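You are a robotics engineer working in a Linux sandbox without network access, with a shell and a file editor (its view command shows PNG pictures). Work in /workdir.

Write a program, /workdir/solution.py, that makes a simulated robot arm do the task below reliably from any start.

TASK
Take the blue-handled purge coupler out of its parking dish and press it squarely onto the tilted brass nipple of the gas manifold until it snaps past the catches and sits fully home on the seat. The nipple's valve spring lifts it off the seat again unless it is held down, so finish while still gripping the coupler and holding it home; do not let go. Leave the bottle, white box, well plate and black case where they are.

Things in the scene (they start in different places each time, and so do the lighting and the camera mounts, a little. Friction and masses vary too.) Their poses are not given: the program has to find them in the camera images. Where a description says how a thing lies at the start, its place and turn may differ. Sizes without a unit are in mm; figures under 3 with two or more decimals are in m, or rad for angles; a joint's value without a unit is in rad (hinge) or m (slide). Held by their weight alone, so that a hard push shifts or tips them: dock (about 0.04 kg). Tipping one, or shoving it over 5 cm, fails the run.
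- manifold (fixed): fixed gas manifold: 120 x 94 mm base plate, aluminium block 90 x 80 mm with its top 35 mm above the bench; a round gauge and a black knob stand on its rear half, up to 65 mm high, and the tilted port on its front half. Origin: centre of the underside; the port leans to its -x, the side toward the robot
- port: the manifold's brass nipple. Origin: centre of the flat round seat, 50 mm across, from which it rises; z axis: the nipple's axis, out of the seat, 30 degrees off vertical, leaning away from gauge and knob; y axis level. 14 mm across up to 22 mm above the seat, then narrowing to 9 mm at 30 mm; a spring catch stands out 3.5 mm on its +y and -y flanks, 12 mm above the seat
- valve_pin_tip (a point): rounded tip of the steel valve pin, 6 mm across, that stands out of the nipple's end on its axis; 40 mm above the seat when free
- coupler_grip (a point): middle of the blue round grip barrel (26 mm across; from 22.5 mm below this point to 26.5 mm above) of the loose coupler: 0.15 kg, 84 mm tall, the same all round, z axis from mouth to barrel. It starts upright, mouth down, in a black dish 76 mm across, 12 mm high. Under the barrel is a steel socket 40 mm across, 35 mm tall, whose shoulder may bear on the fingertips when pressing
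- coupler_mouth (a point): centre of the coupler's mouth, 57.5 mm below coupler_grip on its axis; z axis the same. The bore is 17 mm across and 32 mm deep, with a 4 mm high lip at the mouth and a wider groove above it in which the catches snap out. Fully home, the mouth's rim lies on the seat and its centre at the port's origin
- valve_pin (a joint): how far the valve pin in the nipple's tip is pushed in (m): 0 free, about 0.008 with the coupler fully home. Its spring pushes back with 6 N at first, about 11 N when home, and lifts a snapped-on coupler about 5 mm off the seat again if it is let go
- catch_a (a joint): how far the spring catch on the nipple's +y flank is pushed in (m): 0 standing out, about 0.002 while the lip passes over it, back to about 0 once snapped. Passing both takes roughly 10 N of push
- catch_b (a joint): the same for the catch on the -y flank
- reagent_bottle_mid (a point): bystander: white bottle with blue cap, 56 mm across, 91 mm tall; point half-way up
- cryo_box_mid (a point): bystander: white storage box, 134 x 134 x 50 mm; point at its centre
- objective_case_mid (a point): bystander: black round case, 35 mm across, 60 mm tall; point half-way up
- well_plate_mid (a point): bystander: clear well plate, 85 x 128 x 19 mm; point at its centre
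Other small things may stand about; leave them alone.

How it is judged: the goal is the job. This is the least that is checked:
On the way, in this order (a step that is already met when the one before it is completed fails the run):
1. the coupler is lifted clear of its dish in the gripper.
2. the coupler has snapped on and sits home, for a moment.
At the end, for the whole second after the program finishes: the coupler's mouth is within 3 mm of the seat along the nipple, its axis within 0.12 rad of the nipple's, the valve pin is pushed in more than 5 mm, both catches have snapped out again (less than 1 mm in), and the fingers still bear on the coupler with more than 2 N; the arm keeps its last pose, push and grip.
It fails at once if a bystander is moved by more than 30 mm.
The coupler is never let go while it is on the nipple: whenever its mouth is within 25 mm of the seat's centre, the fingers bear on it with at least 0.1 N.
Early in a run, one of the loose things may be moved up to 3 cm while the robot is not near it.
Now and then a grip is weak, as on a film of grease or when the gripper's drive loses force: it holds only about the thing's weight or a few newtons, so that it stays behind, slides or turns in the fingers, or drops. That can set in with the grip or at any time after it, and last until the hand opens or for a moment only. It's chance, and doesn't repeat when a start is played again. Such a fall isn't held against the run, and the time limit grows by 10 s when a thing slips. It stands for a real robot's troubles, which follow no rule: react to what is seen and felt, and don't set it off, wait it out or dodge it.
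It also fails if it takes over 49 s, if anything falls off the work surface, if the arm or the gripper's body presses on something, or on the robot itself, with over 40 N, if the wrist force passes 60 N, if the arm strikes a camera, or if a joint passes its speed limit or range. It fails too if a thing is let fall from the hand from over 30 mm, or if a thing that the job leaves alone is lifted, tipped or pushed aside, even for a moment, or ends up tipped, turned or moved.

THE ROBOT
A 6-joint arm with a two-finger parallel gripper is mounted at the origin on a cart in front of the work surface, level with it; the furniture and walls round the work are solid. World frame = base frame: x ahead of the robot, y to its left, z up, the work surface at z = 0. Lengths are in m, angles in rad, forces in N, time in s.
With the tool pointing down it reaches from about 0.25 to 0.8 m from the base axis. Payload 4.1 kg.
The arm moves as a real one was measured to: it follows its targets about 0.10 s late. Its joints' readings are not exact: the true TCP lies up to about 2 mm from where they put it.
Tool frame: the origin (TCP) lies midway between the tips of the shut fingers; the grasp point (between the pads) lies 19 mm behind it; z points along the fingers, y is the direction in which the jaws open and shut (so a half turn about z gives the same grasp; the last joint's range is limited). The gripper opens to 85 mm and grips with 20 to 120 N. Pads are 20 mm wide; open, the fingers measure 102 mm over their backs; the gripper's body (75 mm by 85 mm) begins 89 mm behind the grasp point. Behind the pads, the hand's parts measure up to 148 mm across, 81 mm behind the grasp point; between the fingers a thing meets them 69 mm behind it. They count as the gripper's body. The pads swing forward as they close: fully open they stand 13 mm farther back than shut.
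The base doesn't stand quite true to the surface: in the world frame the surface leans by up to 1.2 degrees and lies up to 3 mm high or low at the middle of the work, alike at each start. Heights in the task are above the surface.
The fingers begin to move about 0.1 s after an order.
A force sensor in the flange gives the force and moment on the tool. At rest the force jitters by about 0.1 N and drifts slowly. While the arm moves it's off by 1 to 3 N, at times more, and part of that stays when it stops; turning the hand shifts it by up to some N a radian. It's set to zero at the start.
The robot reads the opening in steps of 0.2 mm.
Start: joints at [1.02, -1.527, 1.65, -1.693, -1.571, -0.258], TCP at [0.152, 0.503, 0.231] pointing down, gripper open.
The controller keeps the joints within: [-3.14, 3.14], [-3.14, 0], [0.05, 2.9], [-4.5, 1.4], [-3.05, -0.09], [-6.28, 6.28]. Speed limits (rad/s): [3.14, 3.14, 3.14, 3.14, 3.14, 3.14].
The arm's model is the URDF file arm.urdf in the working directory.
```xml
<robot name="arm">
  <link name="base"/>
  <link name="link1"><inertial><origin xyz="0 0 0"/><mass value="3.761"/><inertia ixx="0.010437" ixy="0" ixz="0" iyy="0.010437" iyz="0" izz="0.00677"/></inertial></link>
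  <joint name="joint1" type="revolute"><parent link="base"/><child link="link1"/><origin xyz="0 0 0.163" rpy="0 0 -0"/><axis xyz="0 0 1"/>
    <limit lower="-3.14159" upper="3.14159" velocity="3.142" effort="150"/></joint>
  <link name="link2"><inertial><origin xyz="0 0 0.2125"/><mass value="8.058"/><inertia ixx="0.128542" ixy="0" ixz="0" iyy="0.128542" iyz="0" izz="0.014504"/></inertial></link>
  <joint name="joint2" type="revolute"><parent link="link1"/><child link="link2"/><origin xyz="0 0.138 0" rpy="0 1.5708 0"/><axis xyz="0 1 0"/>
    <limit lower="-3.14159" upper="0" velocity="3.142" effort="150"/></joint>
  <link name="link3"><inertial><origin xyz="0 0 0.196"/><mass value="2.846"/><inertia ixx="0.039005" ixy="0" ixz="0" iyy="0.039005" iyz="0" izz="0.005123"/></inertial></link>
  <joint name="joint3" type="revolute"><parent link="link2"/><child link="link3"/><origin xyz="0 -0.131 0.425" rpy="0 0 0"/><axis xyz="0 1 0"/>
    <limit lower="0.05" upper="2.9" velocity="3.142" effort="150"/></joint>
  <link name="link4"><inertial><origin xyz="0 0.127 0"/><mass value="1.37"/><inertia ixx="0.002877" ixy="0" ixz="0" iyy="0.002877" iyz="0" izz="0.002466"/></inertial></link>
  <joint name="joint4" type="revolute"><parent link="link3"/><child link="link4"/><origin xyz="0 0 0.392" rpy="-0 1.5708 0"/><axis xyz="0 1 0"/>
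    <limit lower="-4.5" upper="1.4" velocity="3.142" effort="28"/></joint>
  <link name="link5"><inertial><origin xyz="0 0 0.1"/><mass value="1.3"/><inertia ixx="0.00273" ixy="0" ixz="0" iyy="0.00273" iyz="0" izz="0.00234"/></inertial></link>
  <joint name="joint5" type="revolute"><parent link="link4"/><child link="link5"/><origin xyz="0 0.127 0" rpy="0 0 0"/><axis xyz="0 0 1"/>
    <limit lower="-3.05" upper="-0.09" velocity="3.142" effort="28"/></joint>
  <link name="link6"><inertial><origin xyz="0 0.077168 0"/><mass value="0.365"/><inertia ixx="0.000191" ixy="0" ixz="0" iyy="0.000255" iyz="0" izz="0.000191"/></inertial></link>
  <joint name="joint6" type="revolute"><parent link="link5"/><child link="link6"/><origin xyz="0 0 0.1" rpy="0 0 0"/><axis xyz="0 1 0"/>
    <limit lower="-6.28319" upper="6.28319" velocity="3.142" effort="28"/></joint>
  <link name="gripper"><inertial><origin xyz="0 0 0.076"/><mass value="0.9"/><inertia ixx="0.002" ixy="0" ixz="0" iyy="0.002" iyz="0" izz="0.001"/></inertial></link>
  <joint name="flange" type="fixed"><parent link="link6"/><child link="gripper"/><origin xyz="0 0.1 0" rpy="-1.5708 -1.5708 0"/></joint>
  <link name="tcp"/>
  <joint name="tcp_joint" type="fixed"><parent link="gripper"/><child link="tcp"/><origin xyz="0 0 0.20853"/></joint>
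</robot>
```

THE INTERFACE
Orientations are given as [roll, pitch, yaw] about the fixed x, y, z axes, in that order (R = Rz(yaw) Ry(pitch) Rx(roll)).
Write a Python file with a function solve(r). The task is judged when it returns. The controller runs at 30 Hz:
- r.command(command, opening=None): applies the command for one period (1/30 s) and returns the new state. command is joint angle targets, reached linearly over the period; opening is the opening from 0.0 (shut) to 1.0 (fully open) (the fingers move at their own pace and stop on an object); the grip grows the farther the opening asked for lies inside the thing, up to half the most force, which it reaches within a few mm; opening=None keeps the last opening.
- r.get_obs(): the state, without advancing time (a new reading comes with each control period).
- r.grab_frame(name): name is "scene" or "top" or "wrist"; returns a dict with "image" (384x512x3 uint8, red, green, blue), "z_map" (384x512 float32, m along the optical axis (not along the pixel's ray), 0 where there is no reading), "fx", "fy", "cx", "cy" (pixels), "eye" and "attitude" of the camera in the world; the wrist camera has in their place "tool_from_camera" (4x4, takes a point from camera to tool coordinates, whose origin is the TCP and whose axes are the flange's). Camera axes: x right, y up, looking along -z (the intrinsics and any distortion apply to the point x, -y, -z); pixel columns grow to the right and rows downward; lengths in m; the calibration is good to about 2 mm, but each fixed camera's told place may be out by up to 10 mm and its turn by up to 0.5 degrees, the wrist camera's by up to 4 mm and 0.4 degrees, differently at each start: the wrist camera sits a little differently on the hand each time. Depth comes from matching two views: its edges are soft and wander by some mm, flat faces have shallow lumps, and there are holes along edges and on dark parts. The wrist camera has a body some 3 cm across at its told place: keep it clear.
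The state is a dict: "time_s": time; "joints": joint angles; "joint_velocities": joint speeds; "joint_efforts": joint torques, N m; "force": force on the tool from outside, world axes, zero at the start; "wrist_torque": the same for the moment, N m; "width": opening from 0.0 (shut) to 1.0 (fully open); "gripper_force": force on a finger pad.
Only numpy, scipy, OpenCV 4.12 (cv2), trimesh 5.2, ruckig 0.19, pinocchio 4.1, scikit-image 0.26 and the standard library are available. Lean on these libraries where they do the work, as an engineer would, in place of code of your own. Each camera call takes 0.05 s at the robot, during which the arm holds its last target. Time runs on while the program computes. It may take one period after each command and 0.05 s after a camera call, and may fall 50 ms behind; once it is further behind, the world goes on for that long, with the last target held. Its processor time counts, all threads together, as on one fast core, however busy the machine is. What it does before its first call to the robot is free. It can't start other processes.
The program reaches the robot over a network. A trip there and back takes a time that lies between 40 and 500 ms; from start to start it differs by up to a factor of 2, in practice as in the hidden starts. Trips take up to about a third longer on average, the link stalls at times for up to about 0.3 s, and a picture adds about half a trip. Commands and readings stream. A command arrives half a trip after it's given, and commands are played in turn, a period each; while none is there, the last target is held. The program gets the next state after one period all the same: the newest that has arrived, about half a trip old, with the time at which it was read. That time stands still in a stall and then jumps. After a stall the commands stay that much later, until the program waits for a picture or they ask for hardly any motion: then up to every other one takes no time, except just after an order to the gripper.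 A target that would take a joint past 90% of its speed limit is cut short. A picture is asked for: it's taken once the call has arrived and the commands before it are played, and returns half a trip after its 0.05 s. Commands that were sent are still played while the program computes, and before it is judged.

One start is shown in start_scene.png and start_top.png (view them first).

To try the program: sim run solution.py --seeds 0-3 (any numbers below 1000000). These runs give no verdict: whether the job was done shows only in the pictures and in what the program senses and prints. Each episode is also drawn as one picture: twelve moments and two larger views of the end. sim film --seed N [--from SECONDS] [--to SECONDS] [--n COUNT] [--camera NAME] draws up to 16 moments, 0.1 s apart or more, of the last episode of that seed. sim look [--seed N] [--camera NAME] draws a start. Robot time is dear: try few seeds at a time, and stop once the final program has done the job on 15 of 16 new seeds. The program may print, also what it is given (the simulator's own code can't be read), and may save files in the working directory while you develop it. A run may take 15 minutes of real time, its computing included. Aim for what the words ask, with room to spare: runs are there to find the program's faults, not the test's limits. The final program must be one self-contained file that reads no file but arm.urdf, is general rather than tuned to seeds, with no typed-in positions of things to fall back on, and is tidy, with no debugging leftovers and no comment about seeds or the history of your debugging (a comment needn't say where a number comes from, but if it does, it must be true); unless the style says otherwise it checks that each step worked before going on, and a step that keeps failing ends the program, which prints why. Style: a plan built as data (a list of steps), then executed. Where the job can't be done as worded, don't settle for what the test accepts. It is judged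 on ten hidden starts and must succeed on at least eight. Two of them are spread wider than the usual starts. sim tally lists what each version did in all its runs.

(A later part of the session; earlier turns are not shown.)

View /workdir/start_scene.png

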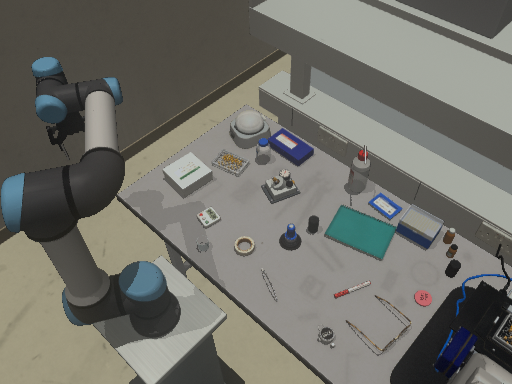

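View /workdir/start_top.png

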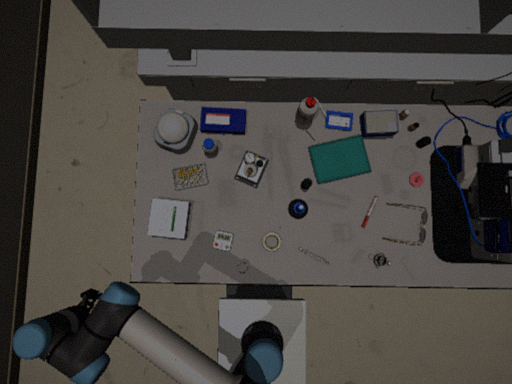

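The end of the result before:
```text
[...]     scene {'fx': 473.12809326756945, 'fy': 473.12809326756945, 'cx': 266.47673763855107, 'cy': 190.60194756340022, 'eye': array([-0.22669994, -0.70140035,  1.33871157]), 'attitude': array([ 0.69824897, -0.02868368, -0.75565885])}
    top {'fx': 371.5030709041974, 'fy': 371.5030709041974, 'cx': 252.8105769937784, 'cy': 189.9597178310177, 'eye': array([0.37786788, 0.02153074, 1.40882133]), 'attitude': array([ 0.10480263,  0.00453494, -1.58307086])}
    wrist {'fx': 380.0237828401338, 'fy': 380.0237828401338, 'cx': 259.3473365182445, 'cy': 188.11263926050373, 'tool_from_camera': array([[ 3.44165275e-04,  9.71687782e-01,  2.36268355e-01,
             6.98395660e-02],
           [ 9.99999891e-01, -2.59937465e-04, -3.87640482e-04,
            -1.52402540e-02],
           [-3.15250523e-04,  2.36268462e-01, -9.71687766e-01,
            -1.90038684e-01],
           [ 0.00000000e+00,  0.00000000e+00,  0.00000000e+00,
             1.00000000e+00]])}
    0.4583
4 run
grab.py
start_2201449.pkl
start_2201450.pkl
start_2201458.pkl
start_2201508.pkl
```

```bash
cd /workdir; cat > dev/util.py <<'E'
import numpy as np, cv2, pickle, glob
from scipy.spatial.transform import Rotation as Rot
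def cloud(f,T):
    z=f['z_map']; v,u=np.mgrid[:z.shape[0],:z.shape[1]]
    P=np.stack([(u-f['cx'])/f['fx']*z,-(v-f['cy'])/f['fy']*z,-z],-1)
    return P@T[:3,:3].T+T[:3,3]
def fixedT(f):
    T=np.eye(4);T[:3,:3]=Rot.from_euler('xyz',f['attitude']).as_matrix();T[:3,3]=f['eye'];return T
def hcol(h,valid,lo=-0.01,hi=0.1):
    c=cv2.applyColorMap(np.clip((h-lo)/(hi-lo)*255,0,255).astype(np.uint8),cv2.COLORMAP_TURBO); c[~valid]=0; return c
E
cat > dev/v1.py <<'E'
from util import *
fs=sorted(glob.glob('dev/start_*.pkl'))
rows=[]
for fn in fs[:2]:
    d=pickle.load(open(fn,'rb'))
    for n,sl in(('top',np.s_[90:290,130:400]),('scene',np.s_[110:310,130:400])):
        f=d[n];P=cloud(f,fixedT(f))
        rows.append(cv2.resize(np.hstack([f['image'][...,::-1][sl],hcol(P[...,2],f['z_map']>0)[sl]]),None,fx=2.5,fy=2.5,interpolation=cv2.INTER_NEAREST))
cv2.imwrite('dev/a.png',np.vstack(rows))
E
python dev/v1.py
```

View /workdir/dev/a.png

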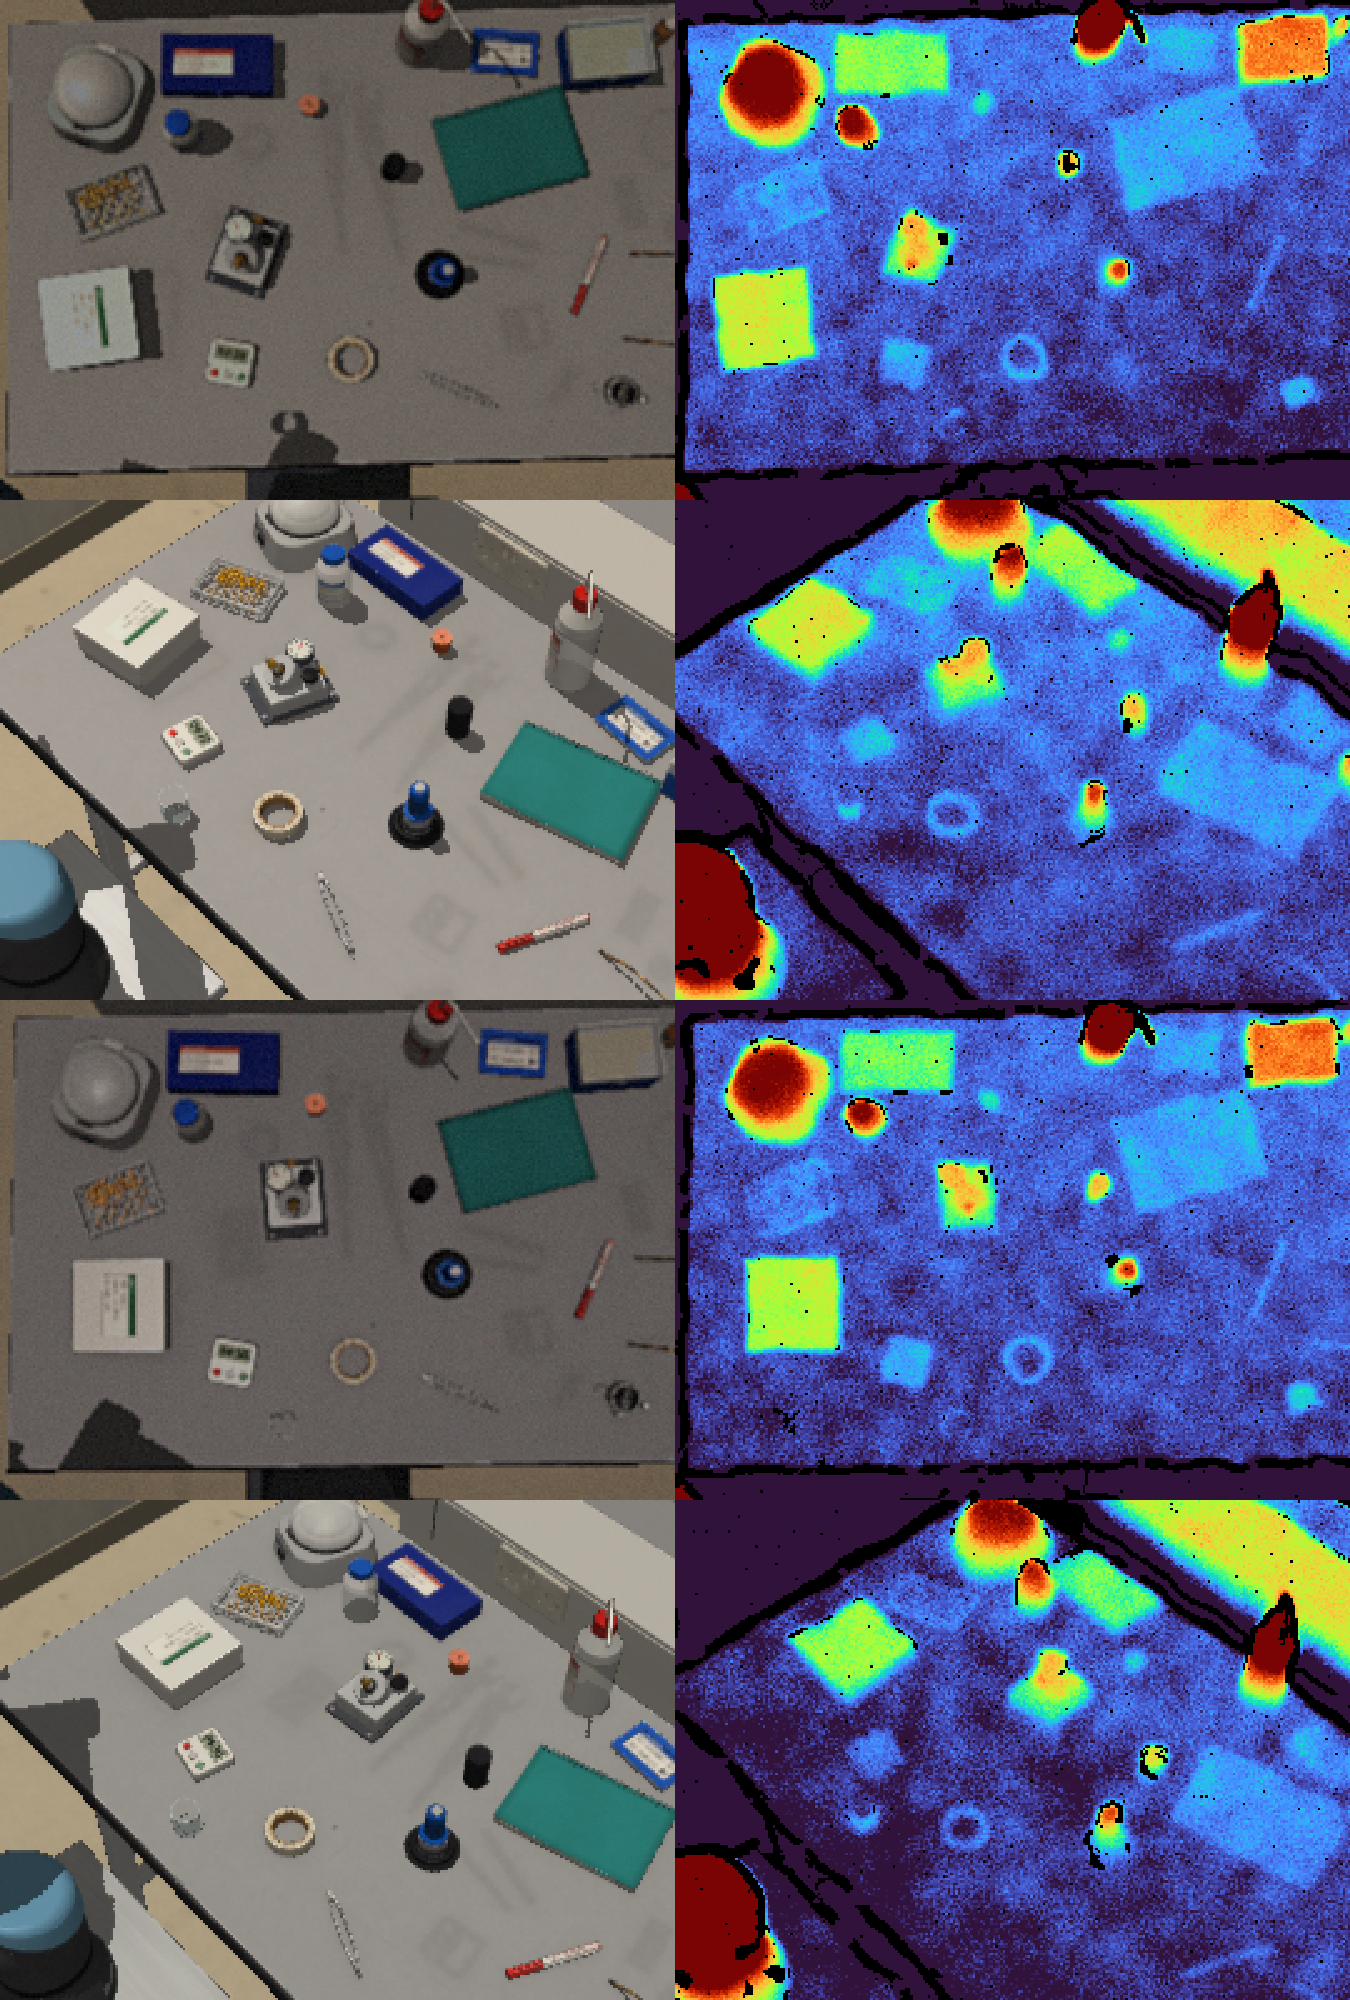

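```bash
cd /workdir; cat > dev/v2.py <<'E'
from util import *
from scipy import ndimage as ni
for fn in sorted(glob.glob('dev/start_*.pkl')):
    d=pickle.load(open(fn,'rb'))
    for n in('top','scene'):
        f=d[n];P=cloud(f,fixedT(f)); ok=(f['z_map']>0)&(P[...,0]>.25)&(P[...,0]<.85)&(abs(P[...,1])<.45)
        Q=P[ok&(abs(P[...,2])<.03)]
        for t in(.03,.012,.006,.005):
            c=np.linalg.lstsq(np.c_[Q[:,:2],np.ones(len(Q))],Q[:,2],rcond=None)[0]
            Q=Q[abs(Q[:,2]-Q[:,:2]@c[:2]-c[2])<t]
        print(fn,n,c, (Q[:,2]-Q[:,:2]@c[:2]-c[2]).std())
        if n=='scene':continue
        h=P[...,2]-P[...,:2]@c[:2]-c[2]
        L,k=ni.label(ok&(h>.025))
        for i in range(1,k+1):
            m=L==i
            if m.sum()>15: print('  ',m.sum(),P[m].mean(0).round(3),np.percentile(h[m],[50,95]).round(3),f['image'][m].mean(0).round())
E
python dev/v2.py
```

```text
dev/start_2201449.pkl top [ 0.02162476  0.00543494 -0.01043106] 0.002572868875934466
   355 [ 0.83  -0.146  0.122] [0.125 0.178] [76. 57. 52.]
   541 [ 0.809 -0.405  0.068] [0.067 0.073] [97. 96. 83.]
   1301 [0.766 0.336 0.083] [0.082 0.102] [97. 93. 87.]
   758 [0.814 0.165 0.04 ] [0.032 0.038] [55. 52. 76.]
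   220 [0.715 0.211 0.08 ] [0.079 0.098] [50. 57. 76.]
   29 [ 0.651 -0.096  0.048] [0.045 0.056] [21. 20. 19.]
   478 [0.535 0.128 0.049] [0.049 0.066] [95. 90. 84.]
   95 [ 0.49  -0.163  0.055] [0.055 0.087] [32. 45. 78.]
   1368 [0.439 0.357 0.049] [0.049 0.055] [139. 142. 133.]
   246 [0.259 0.333 0.562] [0.573 0.581] [35. 51. 59.]
dev/start_2201449.pkl scene [ 0.02272504  0.01009458 -0.00857337] 0.0026722287432534055
dev/start_2201450.pkl top [ 0.01631859 -0.00387566 -0.00817176] 0.0025871029429365734
   366 [ 0.821 -0.154  0.122] [0.127 0.176] [74. 58. 55.]
   513 [ 0.806 -0.41   0.07 ] [0.066 0.072] [98. 91. 82.]
   1335 [0.759 0.325 0.075] [0.075 0.101] [96. 91. 87.]
   837 [0.811 0.153 0.037] [0.032 0.038] [51. 48. 77.]
   189 [0.716 0.197 0.075] [0.077 0.1  ] [43. 52. 77.]
   479 [0.606 0.051 0.048] [0.047 0.065] [107. 101.  97.]
   86 [ 0.614 -0.145  0.051] [0.052 0.062] [21. 20. 19.]
   1357 [0.447 0.306 0.046] [0.049 0.055] [153. 145. 136.]
   101 [ 0.487 -0.181  0.055] [0.052 0.086] [38. 50. 80.]
   174 [0.257 0.33  0.558] [0.571 0.58 ] [31. 47. 57.]
dev/start_2201450.pkl scene [ 0.02238549  0.00042497 -0.01437436] 0.002670018384736155
dev/start_2201458.pkl top [ 0.01907468  0.00697659 -0.0135331 ] 0.0025852104445456686
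   400 [ 0.815 -0.134  0.117] [0.127 0.179] [73. 53. 46.]
   720 [ 0.798 -0.397  0.061] [0.065 0.071] [93. 93. 77.]
   954 [0.807 0.173 0.034] [0.031 0.036] [46. 44. 67.]
   1409 [0.753 0.345 0.074] [0.074 0.1  ] [98. 91. 80.]
   219 [0.707 0.225 0.071] [0.073 0.095] [49. 55. 70.]
   537 [0.556 0.148 0.046] [0.047 0.069] [91. 86. 73.]
   68 [ 0.58  -0.104  0.046] [0.052 0.061] [14. 13. 12.]
   1400 [0.423 0.332 0.045] [0.049 0.055] [136. 131. 113.]
   107 [ 0.467 -0.271  0.05 ] [0.051 0.087] [28. 40. 62.]
   82 [0.254 0.347 0.552] [0.562 0.575] [31. 47. 52.]
dev/start_2201458.pkl scene [ 0.02314265  0.00748604 -0.01431142] 0.002629007239021055
dev/start_2201508.pkl top [ 0.01488729  0.00268124 -0.00055933] 0.0025429805148280736
   423 [ 0.825 -0.146  0.128] [0.127 0.177] [79. 60. 56.]
   597 [ 0.804 -0.405  0.074] [0.067 0.072] [98. 91. 80.]
   1399 [0.765 0.329 0.085] [0.079 0.1  ] [96. 91. 85.]
   779 [0.815 0.157 0.044] [0.032 0.037] [53. 50. 75.]
   226 [0.699 0.214 0.085] [0.08  0.099] [49. 56. 76.]
   61 [ 0.624 -0.106  0.057] [0.051 0.061] [13. 12. 12.]
   485 [0.543 0.042 0.054] [0.045 0.067] [108. 101.  93.]
   102 [ 0.502 -0.074  0.063] [0.052 0.089] [34. 45. 75.]
   1444 [0.407 0.316 0.054] [0.048 0.054] [151. 143. 131.]
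   333 [0.26  0.334 0.564] [0.569 0.577] [38. 56. 66.]
dev/start_2201508.pkl scene [0.01622682 0.0076903  0.00404333] 0.002651797151992638
```

```bash
cd /workdir; cat > dev/lib.py <<'E'
import numpy as np, pinocchio as pin, pickle, time
from scipy import ndimage as ni
from scipy.spatial.transform import Rotation as Rot
M=pin.buildModelFromUrdf('arm.urdf'); D=M.createData(); TCP=M.getFrameId('tcp')
def fk(q):
    pin.framesForwardKinematics(M,D,np.asarray(q)); return D.oMf[TCP].homogeneous.copy()
def ik(T,q):
    q=np.array(q)
    for _ in range(60):
        C=fk(q); e=np.r_[T[:3,3]-C[:3,3],pin.log3(T[:3,:3]@C[:3,:3].T)]
        if abs(e).max()<1e-6:break
        J=pin.computeFrameJacobian(M,D,q,TCP,pin.LOCAL_WORLD_ALIGNED)
        dq=np.linalg.solve(J,e); q+=dq*min(1,.3/abs(dq).max())
    return q
def pose(p,z,x):
    z=np.array(z,float);z/=np.linalg.norm(z);x=np.array(x,float);x-=z*(x@z);x/=np.linalg.norm(x)
    T=np.eye(4);T[:3,:3]=np.c_[x,np.cross(z,x),z];T[:3,3]=p;return T
def cloud(f,T):
    z=f['z_map']; v,u=np.mgrid[:z.shape[0],:z.shape[1]]
    P=np.stack([(u-f['cx'])/f['fx']*z,-(v-f['cy'])/f['fy']*z,-z],-1)
    return P@T[:3,:3].T+T[:3,3]
def fixedT(f):
    T=np.eye(4);T[:3,:3]=Rot.from_euler('xyz',f['attitude']).as_matrix();T[:3,3]=f['eye'];return T
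def coarse(f):
    P=cloud(f,fixedT(f)); ok=(f['z_map']>0)&(P[...,0]>.25)&(P[...,0]<.85)&(abs(P[...,1])<.45)
    Q=P[ok&(abs(P[...,2])<.03)]
    for t in(.03,.012,.006,.005):
        c=np.linalg.lstsq(np.c_[Q[:,:2],np.ones(len(Q))],Q[:,2],rcond=None)[0]
        Q=Q[abs(Q[:,2]-Q[:,:2]@c[:2]-c[2])<t]
    h=P[...,2]-P[...,:2]@c[:2]-c[2]
    L,k=ni.label(ok&(h>.025))
    for i in range(1,k+1):
        m=L==i;col=f['image'][m].mean(0);t=np.percentile(h[m],95)
        if 400<m.sum()<600 and .06<t<.075 and P[m][:,0].mean()<.72: man=P[m].mean(0)
        if 60<m.sum()<140 and t>.075 and col[2]>1.5*col[0]: cp=P[m&(h>.06)].mean(0)
    return man,cp
E
cat > dev/grab2.py <<'E'
exec(open('dev/lib.py').read())
def solve(r):
    S={'q':r.get_obs()['joints'].copy()}; out={'top':r.grab_frame('top'),'scene':r.grab_frame('scene')}
    print(fk(S['q']).round(3))
    man,cp=coarse(out['top'])
    def mv(T,dur,op=None):
        q1=ik(T,S['q']);q0=S['q'];n=int(dur*30)
        for i in range(1,n+1):
            s=i/n;s=s**3*(10-15*s+6*s*s);r.command(q0+(q1-q0)*s,op)
        S['q']=q1
        for i in range(12):o=r.command(q1)
    def shot(n):
        f=r.grab_frame('wrist');f['obs']=r.get_obs();f['T']=fk(f['obs']['joints']);out[n]=f
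        print(n,f['obs']['joints'].round(2),(f['obs']['joints']-S['q']).round(5),f['obs']['force'].round(2))
    mv(pose([man[0]-.03,man[1],.2],[0,0,-1],[1,0,0]),2.5);shot('m0')
    mv(pose([man[0]-.04,man[1],.11],[0,0,-1],[1,0,0]),1);shot('m1')
    mv(pose([man[0]-.07,man[1],.11],[.5,0,-.866],[1,0,0]),1.2);shot('m2')
    mv(pose([man[0]-.02,man[1],.12],[0,0,-1],[0,1,0]),1.8);shot('m3')
    mv(pose([cp[0]-.02,cp[1],.2],[0,0,-1],[1,0,0]),2);shot('c0')
    mv(pose([cp[0],cp[1],.11],[0,0,-1],[1,0,0]),1);shot('c1')
    pickle.dump(out,open('dev/w_%d.pkl'%int(man[0]*1e5),'wb'))
E
python -c "
exec(open('dev/lib.py').read())
q=[1.02, -1.527, 1.65, -1.693, -1.571, -0.258]
print(fk(q).round(3))
for x in([1,0,0],[-1,0,0],[0,1,0]):
  for z in([0,0,-1],[.5,0,-.866]): print(ik(pose([.5,.1,.12],z,x),q).round(2))
"
```

```text
[[ 0.289  0.957 -0.     0.151]
 [ 0.957 -0.289 -0.001  0.502]
 [-0.001 -0.    -1.     0.231]
 [ 0.     0.     0.     1.   ]]
[-0.07 -1.49  1.91 -1.99 -1.57 -0.07]
[-0.1  -1.71  2.39 -2.77 -1.52 -0.09]
[-0.07 -1.49  1.91 -1.99 -1.57 -3.21]
[-0.1  -1.71  2.39 -2.77 -1.52 -3.23]
[-0.07 -1.49  1.91 -1.99 -1.57 -1.64]
[-0.1  -1.71  2.39 -2.77 -1.52 -1.66]
```

```bash
cd /workdir; sim run dev/grab2.py --seeds 0-1; cat > dev/v3.py <<'E'
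from util import *
import sys
for k,fn in enumerate(sorted(glob.glob('dev/w_*.pkl'))):
    d=pickle.load(open(fn,'rb'));rows=[]
    for n in['m0','m1','m2','m3','c0','c1']:
        f=d[n];P=cloud(f,f['T']@f['tool_from_camera'])
        rows.append(np.hstack([f['image'][...,::-1],hcol(P[...,2],f['z_map']>0)]))
    cv2.imwrite('dev/a%d.png'%k,np.hstack([np.vstack(rows[:3]),np.vstack(rows[3:])]))
E
python dev/v3.py
```

View /workdir/dev/a0.png

```text
seed 0: ran (14.77 s)
  peaks (forces smoothed over 0.04 s; joint_speed as a share of its limit): {'wrist_N': 0.75, 'joint_speed': 0.49}
  printed:
    [[ 0.289  0.957 -0.     0.152]
     [ 0.957 -0.289 -0.     0.503]
     [-0.    -0.    -1.     0.231]
     [ 0.     0.     0.     1.   ]]
    m0 [-0.19 -1.54  1.74 -1.77 -1.57 -0.19] [ 5.e-05  0.e+00  2.e-05  1.e-05 -1.e-05 -5.e-05] [ 4.24 -3.62 -0.38]
    m1 [-0.19 -1.49  1.94 -2.01 -1.57 -0.19] [-2.e-05  1.e-05 -0.e+00  0.e+00 -3.e-05 -4.e-05] [ 3.5  -4.54  0.29]
    m2 [-0.3  -1.81  2.49 -2.76 -1.42 -0.27] [-0.e+00 -1.e-05 -1.e-05 -1.e-05 -2.e-05  4.e-05] [ 3.48 -4.    2.55]
    m3 [-0.18 -1.46  1.87 -1.98 -1.57 -1.75] [ 1.e-05 -4.e-05  2.e-05 -1.e-05  1.e-05  0.e+00] [-1.9  -0.17 -0.48]
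    c0 [-0.44 -1.6   1.81 -1.77 -1.57 -0.44] [ 1.e-05 -0.e+00 -4.e-05  2.e-05  0.e+00 -1.e-05] [ 3.81 -3.97 -0.48]
    c1 [-0.42 -1.49  1.93 -2.01 -1.57 -0.42] [ 3.e-05 -2.e-05 -1.e-05 -0.e+00  2.e-05  3.e-05] [ 3.7  -4.24  0.46]
seed 1: ran (15.2 s)
  peaks (forces smoothed over 0.04 s; joint_speed as a share of its limit): {'wrist_N': 0.74, 'joint_speed': 0.65}
  printed:
    [[ 0.289  0.957 -0.     0.152]
     [ 0.957 -0.289 -0.     0.503]
     [-0.    -0.    -1.     0.231]
     [ 0.     0.     0.     1.   ]]
    m0 [ 0.03 -1.46  1.66 -1.77 -1.57  0.03] [ 5.e-05  2.e-05 -1.e-05  0.e+00 -2.e-05 -2.e-05] [-4.11  0.65 -0.18]
    m1 [ 0.03 -1.42  1.85 -2.   -1.57  0.03] [ 5.e-05  2.e-05  1.e-05 -2.e-05  0.e+00 -0.e+00] [-3.69  0.38  0.73]
    m2 [ 0.05 -1.67  2.39 -2.81 -1.59  0.04] [ 2.e-05 -1.e-05  2.e-05 -3.e-05  3.e-05 -2.e-05] [-4.22  0.33 -0.96]
    m3 [ 0.03 -1.38  1.78 -1.97 -1.57 -1.54] [-0.e+00  3.e-05 -3.e-05 -3.e-05  1.e-05  0.e+00] [ 0.83  0.83 -0.49]
    c0 [ 0.65 -1.78  1.96 -1.75 -1.57  0.65] [-2.e-05  3.e-05 -5.e-05  1.e-05  2.e-05 -2.e-05] [-3.5  -0.04 -0.25]
    c1 [ 0.62 -1.68  2.12 -2.01 -1.57  0.62] [-0.e+00 -2.e-05  5.e-05  2.e-05  5.e-05  2.e-05] [-3.53  0.01  0.59]
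seed 0 drawn, picture: /workdir/pics/film_6_0.png
seed 1 drawn, picture: /workdir/pics/film_6_1.png
2 run
```

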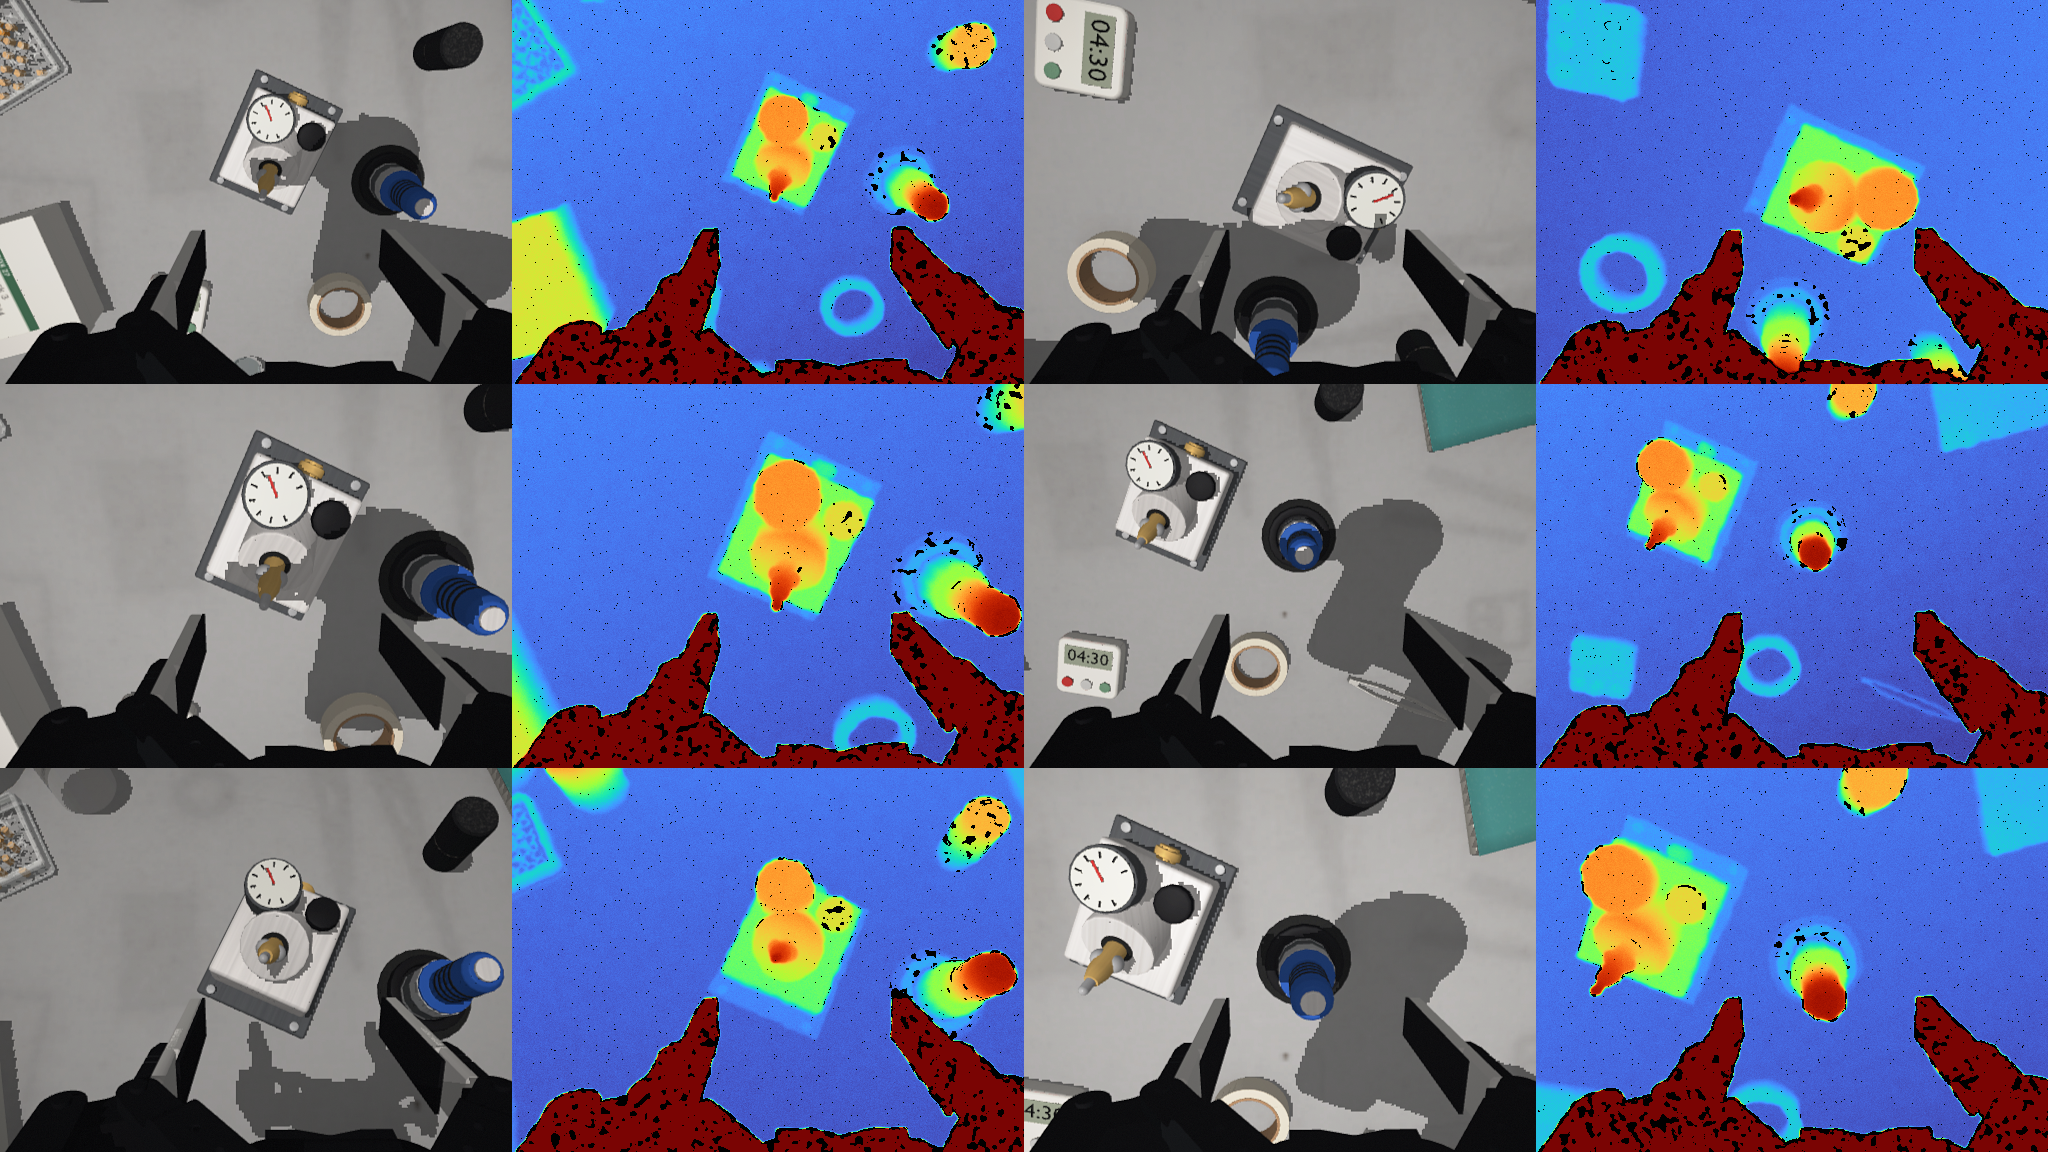

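```bash
cd /workdir; cat > dev/v4.py <<'E'
from util import *
fs=sorted(glob.glob('dev/w_*.pkl'));rows=[]
for fn,n,(u,v) in[(fs[0],'m1',(280,140)),(fs[0],'m2',(280,170)),(fs[0],'c1',(280,200))]:
    f=pickle.load(open(fn,'rb'))[n];P=cloud(f,f['T']@f['tool_from_camera']);sl=np.s_[v-100:v+100,u-100:u+100]
    rows.append(cv2.resize(np.vstack([f['image'][...,::-1][sl],hcol(P[...,2],f['z_map']>0)[sl]]),None,fx=3,fy=3,interpolation=cv2.INTER_NEAREST))
cv2.imwrite('dev/a.png',np.hstack(rows))
E
python dev/v4.py; python -c "import matplotlib; print(matplotlib.__version__)"
```

View /workdir/dev/a.png

View /workdir/pics/film_6_0.png

```text
Traceback (most recent call last):
  File "<string>", line 1, in <module>
    import matplotlib; print(matplotlib.__version__)
    ^^^^^^^^^^^^^^^^^
ModuleNotFoundError: No module named 'matplotlib'
```

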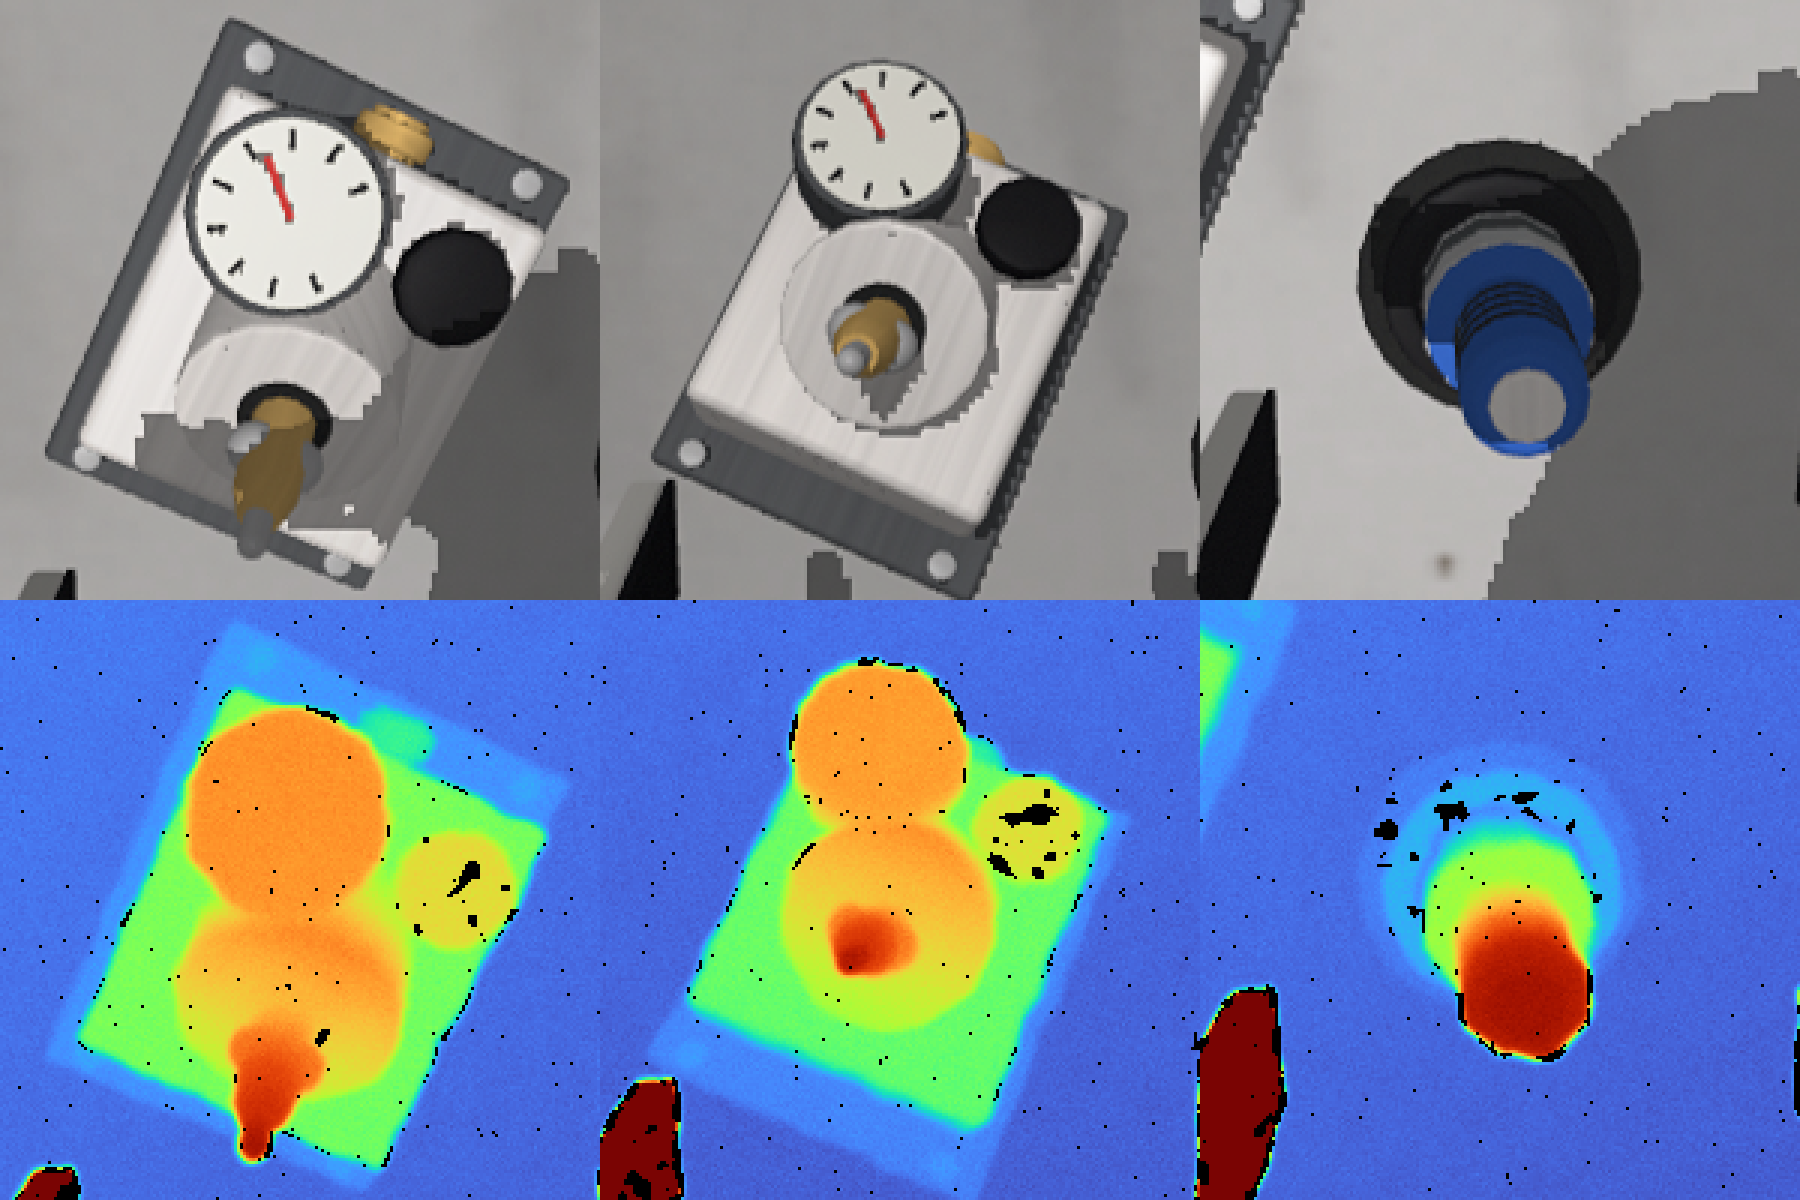

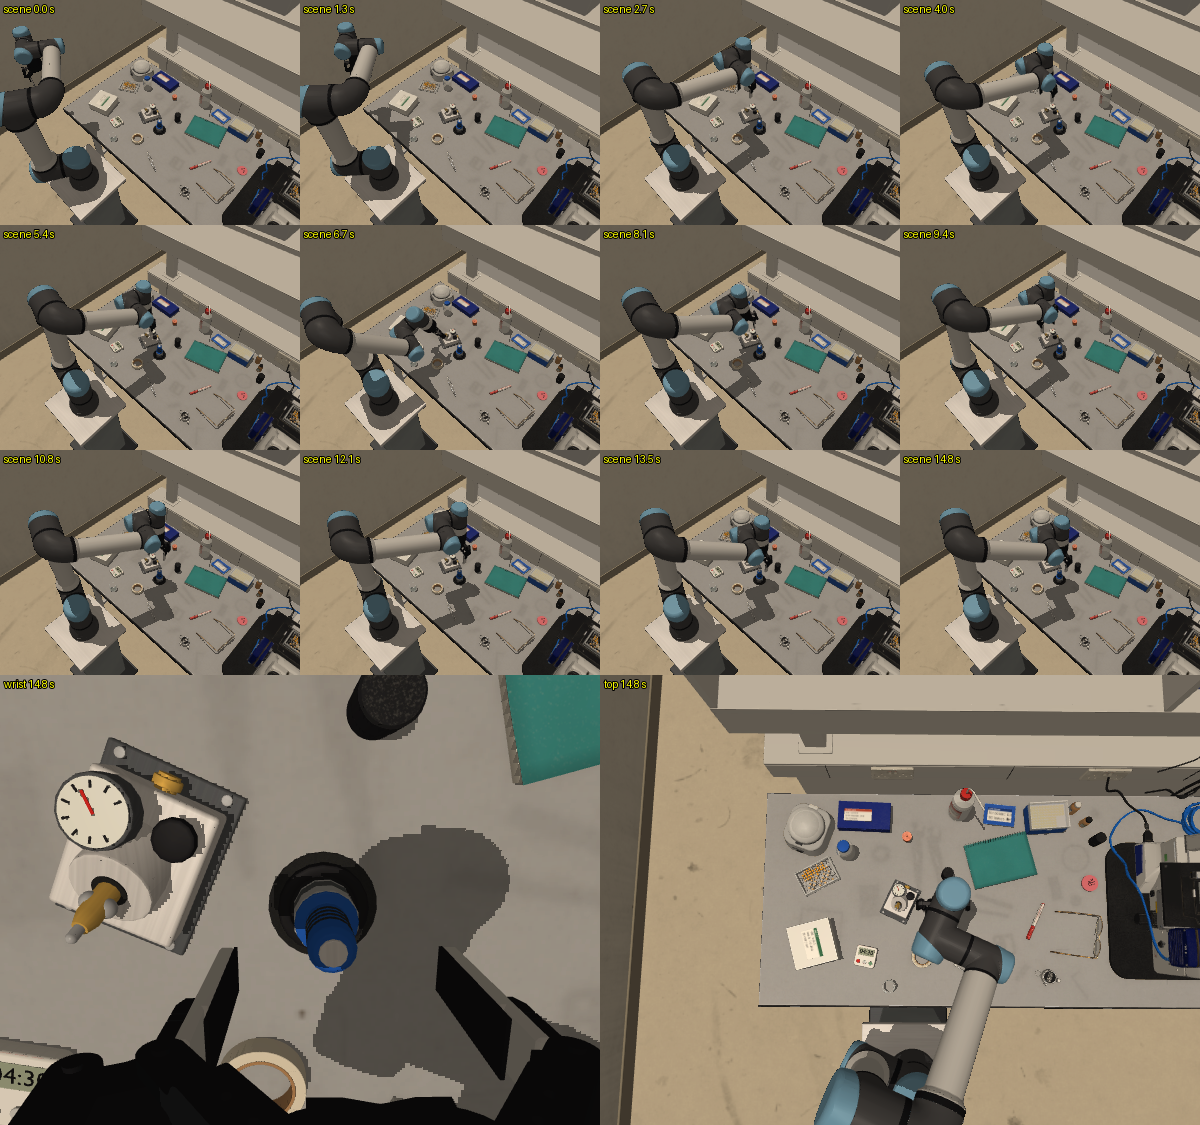

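```bash
cd /workdir; cat > dev/fitm.py <<'E'
from util import *
from scipy.optimize import least_squares
def box(P,c,h):
    d=abs(P-c)-h; return np.linalg.norm(np.maximum(d,0),axis=1)+np.minimum(d.max(1),0)
def cyl(r,z,R,z0,z1):
    a=r-R;b=np.maximum(z0-z,z-z1);return np.hypot(np.maximum(a,0),np.maximum(b,0))+np.minimum(np.maximum(a,b),0)
g0=dict(ph=6,bx=0,gx=25,gy=18,gr=22,gh=65,kx=28,ky=-24,kr=13,kh=52,px=-22,py=0,pz=55,tilt=30,bh=35,br=25,px0=0)
def sdf(P,g):
    P=P*1e3;t=np.radians(g['tilt']);ax=np.array([-np.sin(t),0,np.cos(t)])
    Q=P-[g['px'],g['py'],g['pz']];z=Q@ax;r=np.linalg.norm(Q-z[:,None]*ax,axis=1)
    return np.min([P[:,2],box(P,[g['px0'],0,0],[60,47,g['ph']]),box(P,[0,0,0],[45,40,g['bh']]),
      cyl(np.hypot(P[:,0]-g['gx'],P[:,1]-g['gy']),P[:,2],g['gr'],0,g['gh']),
      cyl(np.hypot(P[:,0]-g['kx'],P[:,1]-g['ky']),P[:,2],g['kr'],0,g['kh']),
      cyl(r,z,g['br'],-40,0),cyl(r,z,np.interp(z,[22,30],[7,4.5]),0,30),cyl(r,z,3,0,39)],0)
V=[]
for fn in sorted(glob.glob('dev/w_*.pkl')):
    d=pickle.load(open(fn,'rb'))
    c=d['m0']['T'][:2,3]+[.03,0]
    for n in['m0','m1','m2','m3']:
        f=d[n];P=cloud(f,f['T']@f['tool_from_camera']);z=f['z_map']
        sm=(cv2.dilate(z,np.ones((3,3)))-cv2.erode(z,np.ones((3,3))))<.006
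        m=(z>0)&sm&(np.linalg.norm(P[...,:2]-c,axis=-1)<.08)&(P[...,2]<.105)
        P=P[m][::4];best=None
        def res(x,P=P,g=g0):return sdf((P-x[:3])@Rot.from_rotvec(x[3:]).as_matrix(),g)
        for y in(-.4,0,.4):
            s=least_squares(res,[*c,0,0,0,y],loss='soft_l1',x_scale=[.01]*3+[.2]*3)
            if best is None or s.cost<best.cost:best=s
        V.append([P,best.x])
K=[k for k in g0 if k!='bx']
def res(x):
    g=dict(zip(K,x));return np.concatenate([sdf((P-y[:3])@Rot.from_rotvec(y[3:]).as_matrix(),g) for (P,_),y in zip(V,x[len(K):].reshape(-1,6))])
s=least_squares(res,np.r_[[g0[k] for k in K],np.concatenate([v[1] for v in V])],loss='cauchy',f_scale=.6,x_scale='jac',max_nfev=30)
g=dict(zip(K,s.x.round(2)));print({k:float(v) for k,v in g.items()});X=s.x[len(K):].reshape(-1,6);print((X*1e3).round(1),np.median(abs(s.fun)))
E
python dev/fitm.py
```

```text
{'ph': 6.05, 'gx': 21.98, 'gy': 18.5, 'gr': 19.04, 'gh': 64.71, 'kx': 22.28, 'ky': -20.86, 'kr': 11.3, 'kh': 51.92, 'px': -17.18, 'py': 0.44, 'pz': 54.92, 'tilt': 30.32, 'bh': 34.93, 'br': 24.49, 'px0': -2.18}
[[ 537.    38.8    4.6   12.8  -15.4 -422.1]
 [ 537.3   38.5    4.7   12.1  -14.5 -413.3]
 [ 535.9   38.3    3.1    4.5  -15.2 -423.7]
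 [ 540.8   35.8    4.7    3.7  -13.4 -418.3]
 [ 564.6  138.8    5.7    1.3  -16.4  412. ]
 [ 564.8  138.5    5.6    2.3  -16.1  416.2]
 [ 563.1  138.3    4.3   -4.7  -15.3  414.9]
 [ 564.7  132.8    5.7   -3.   -16.9  415.4]] 0.49137641956072475
```

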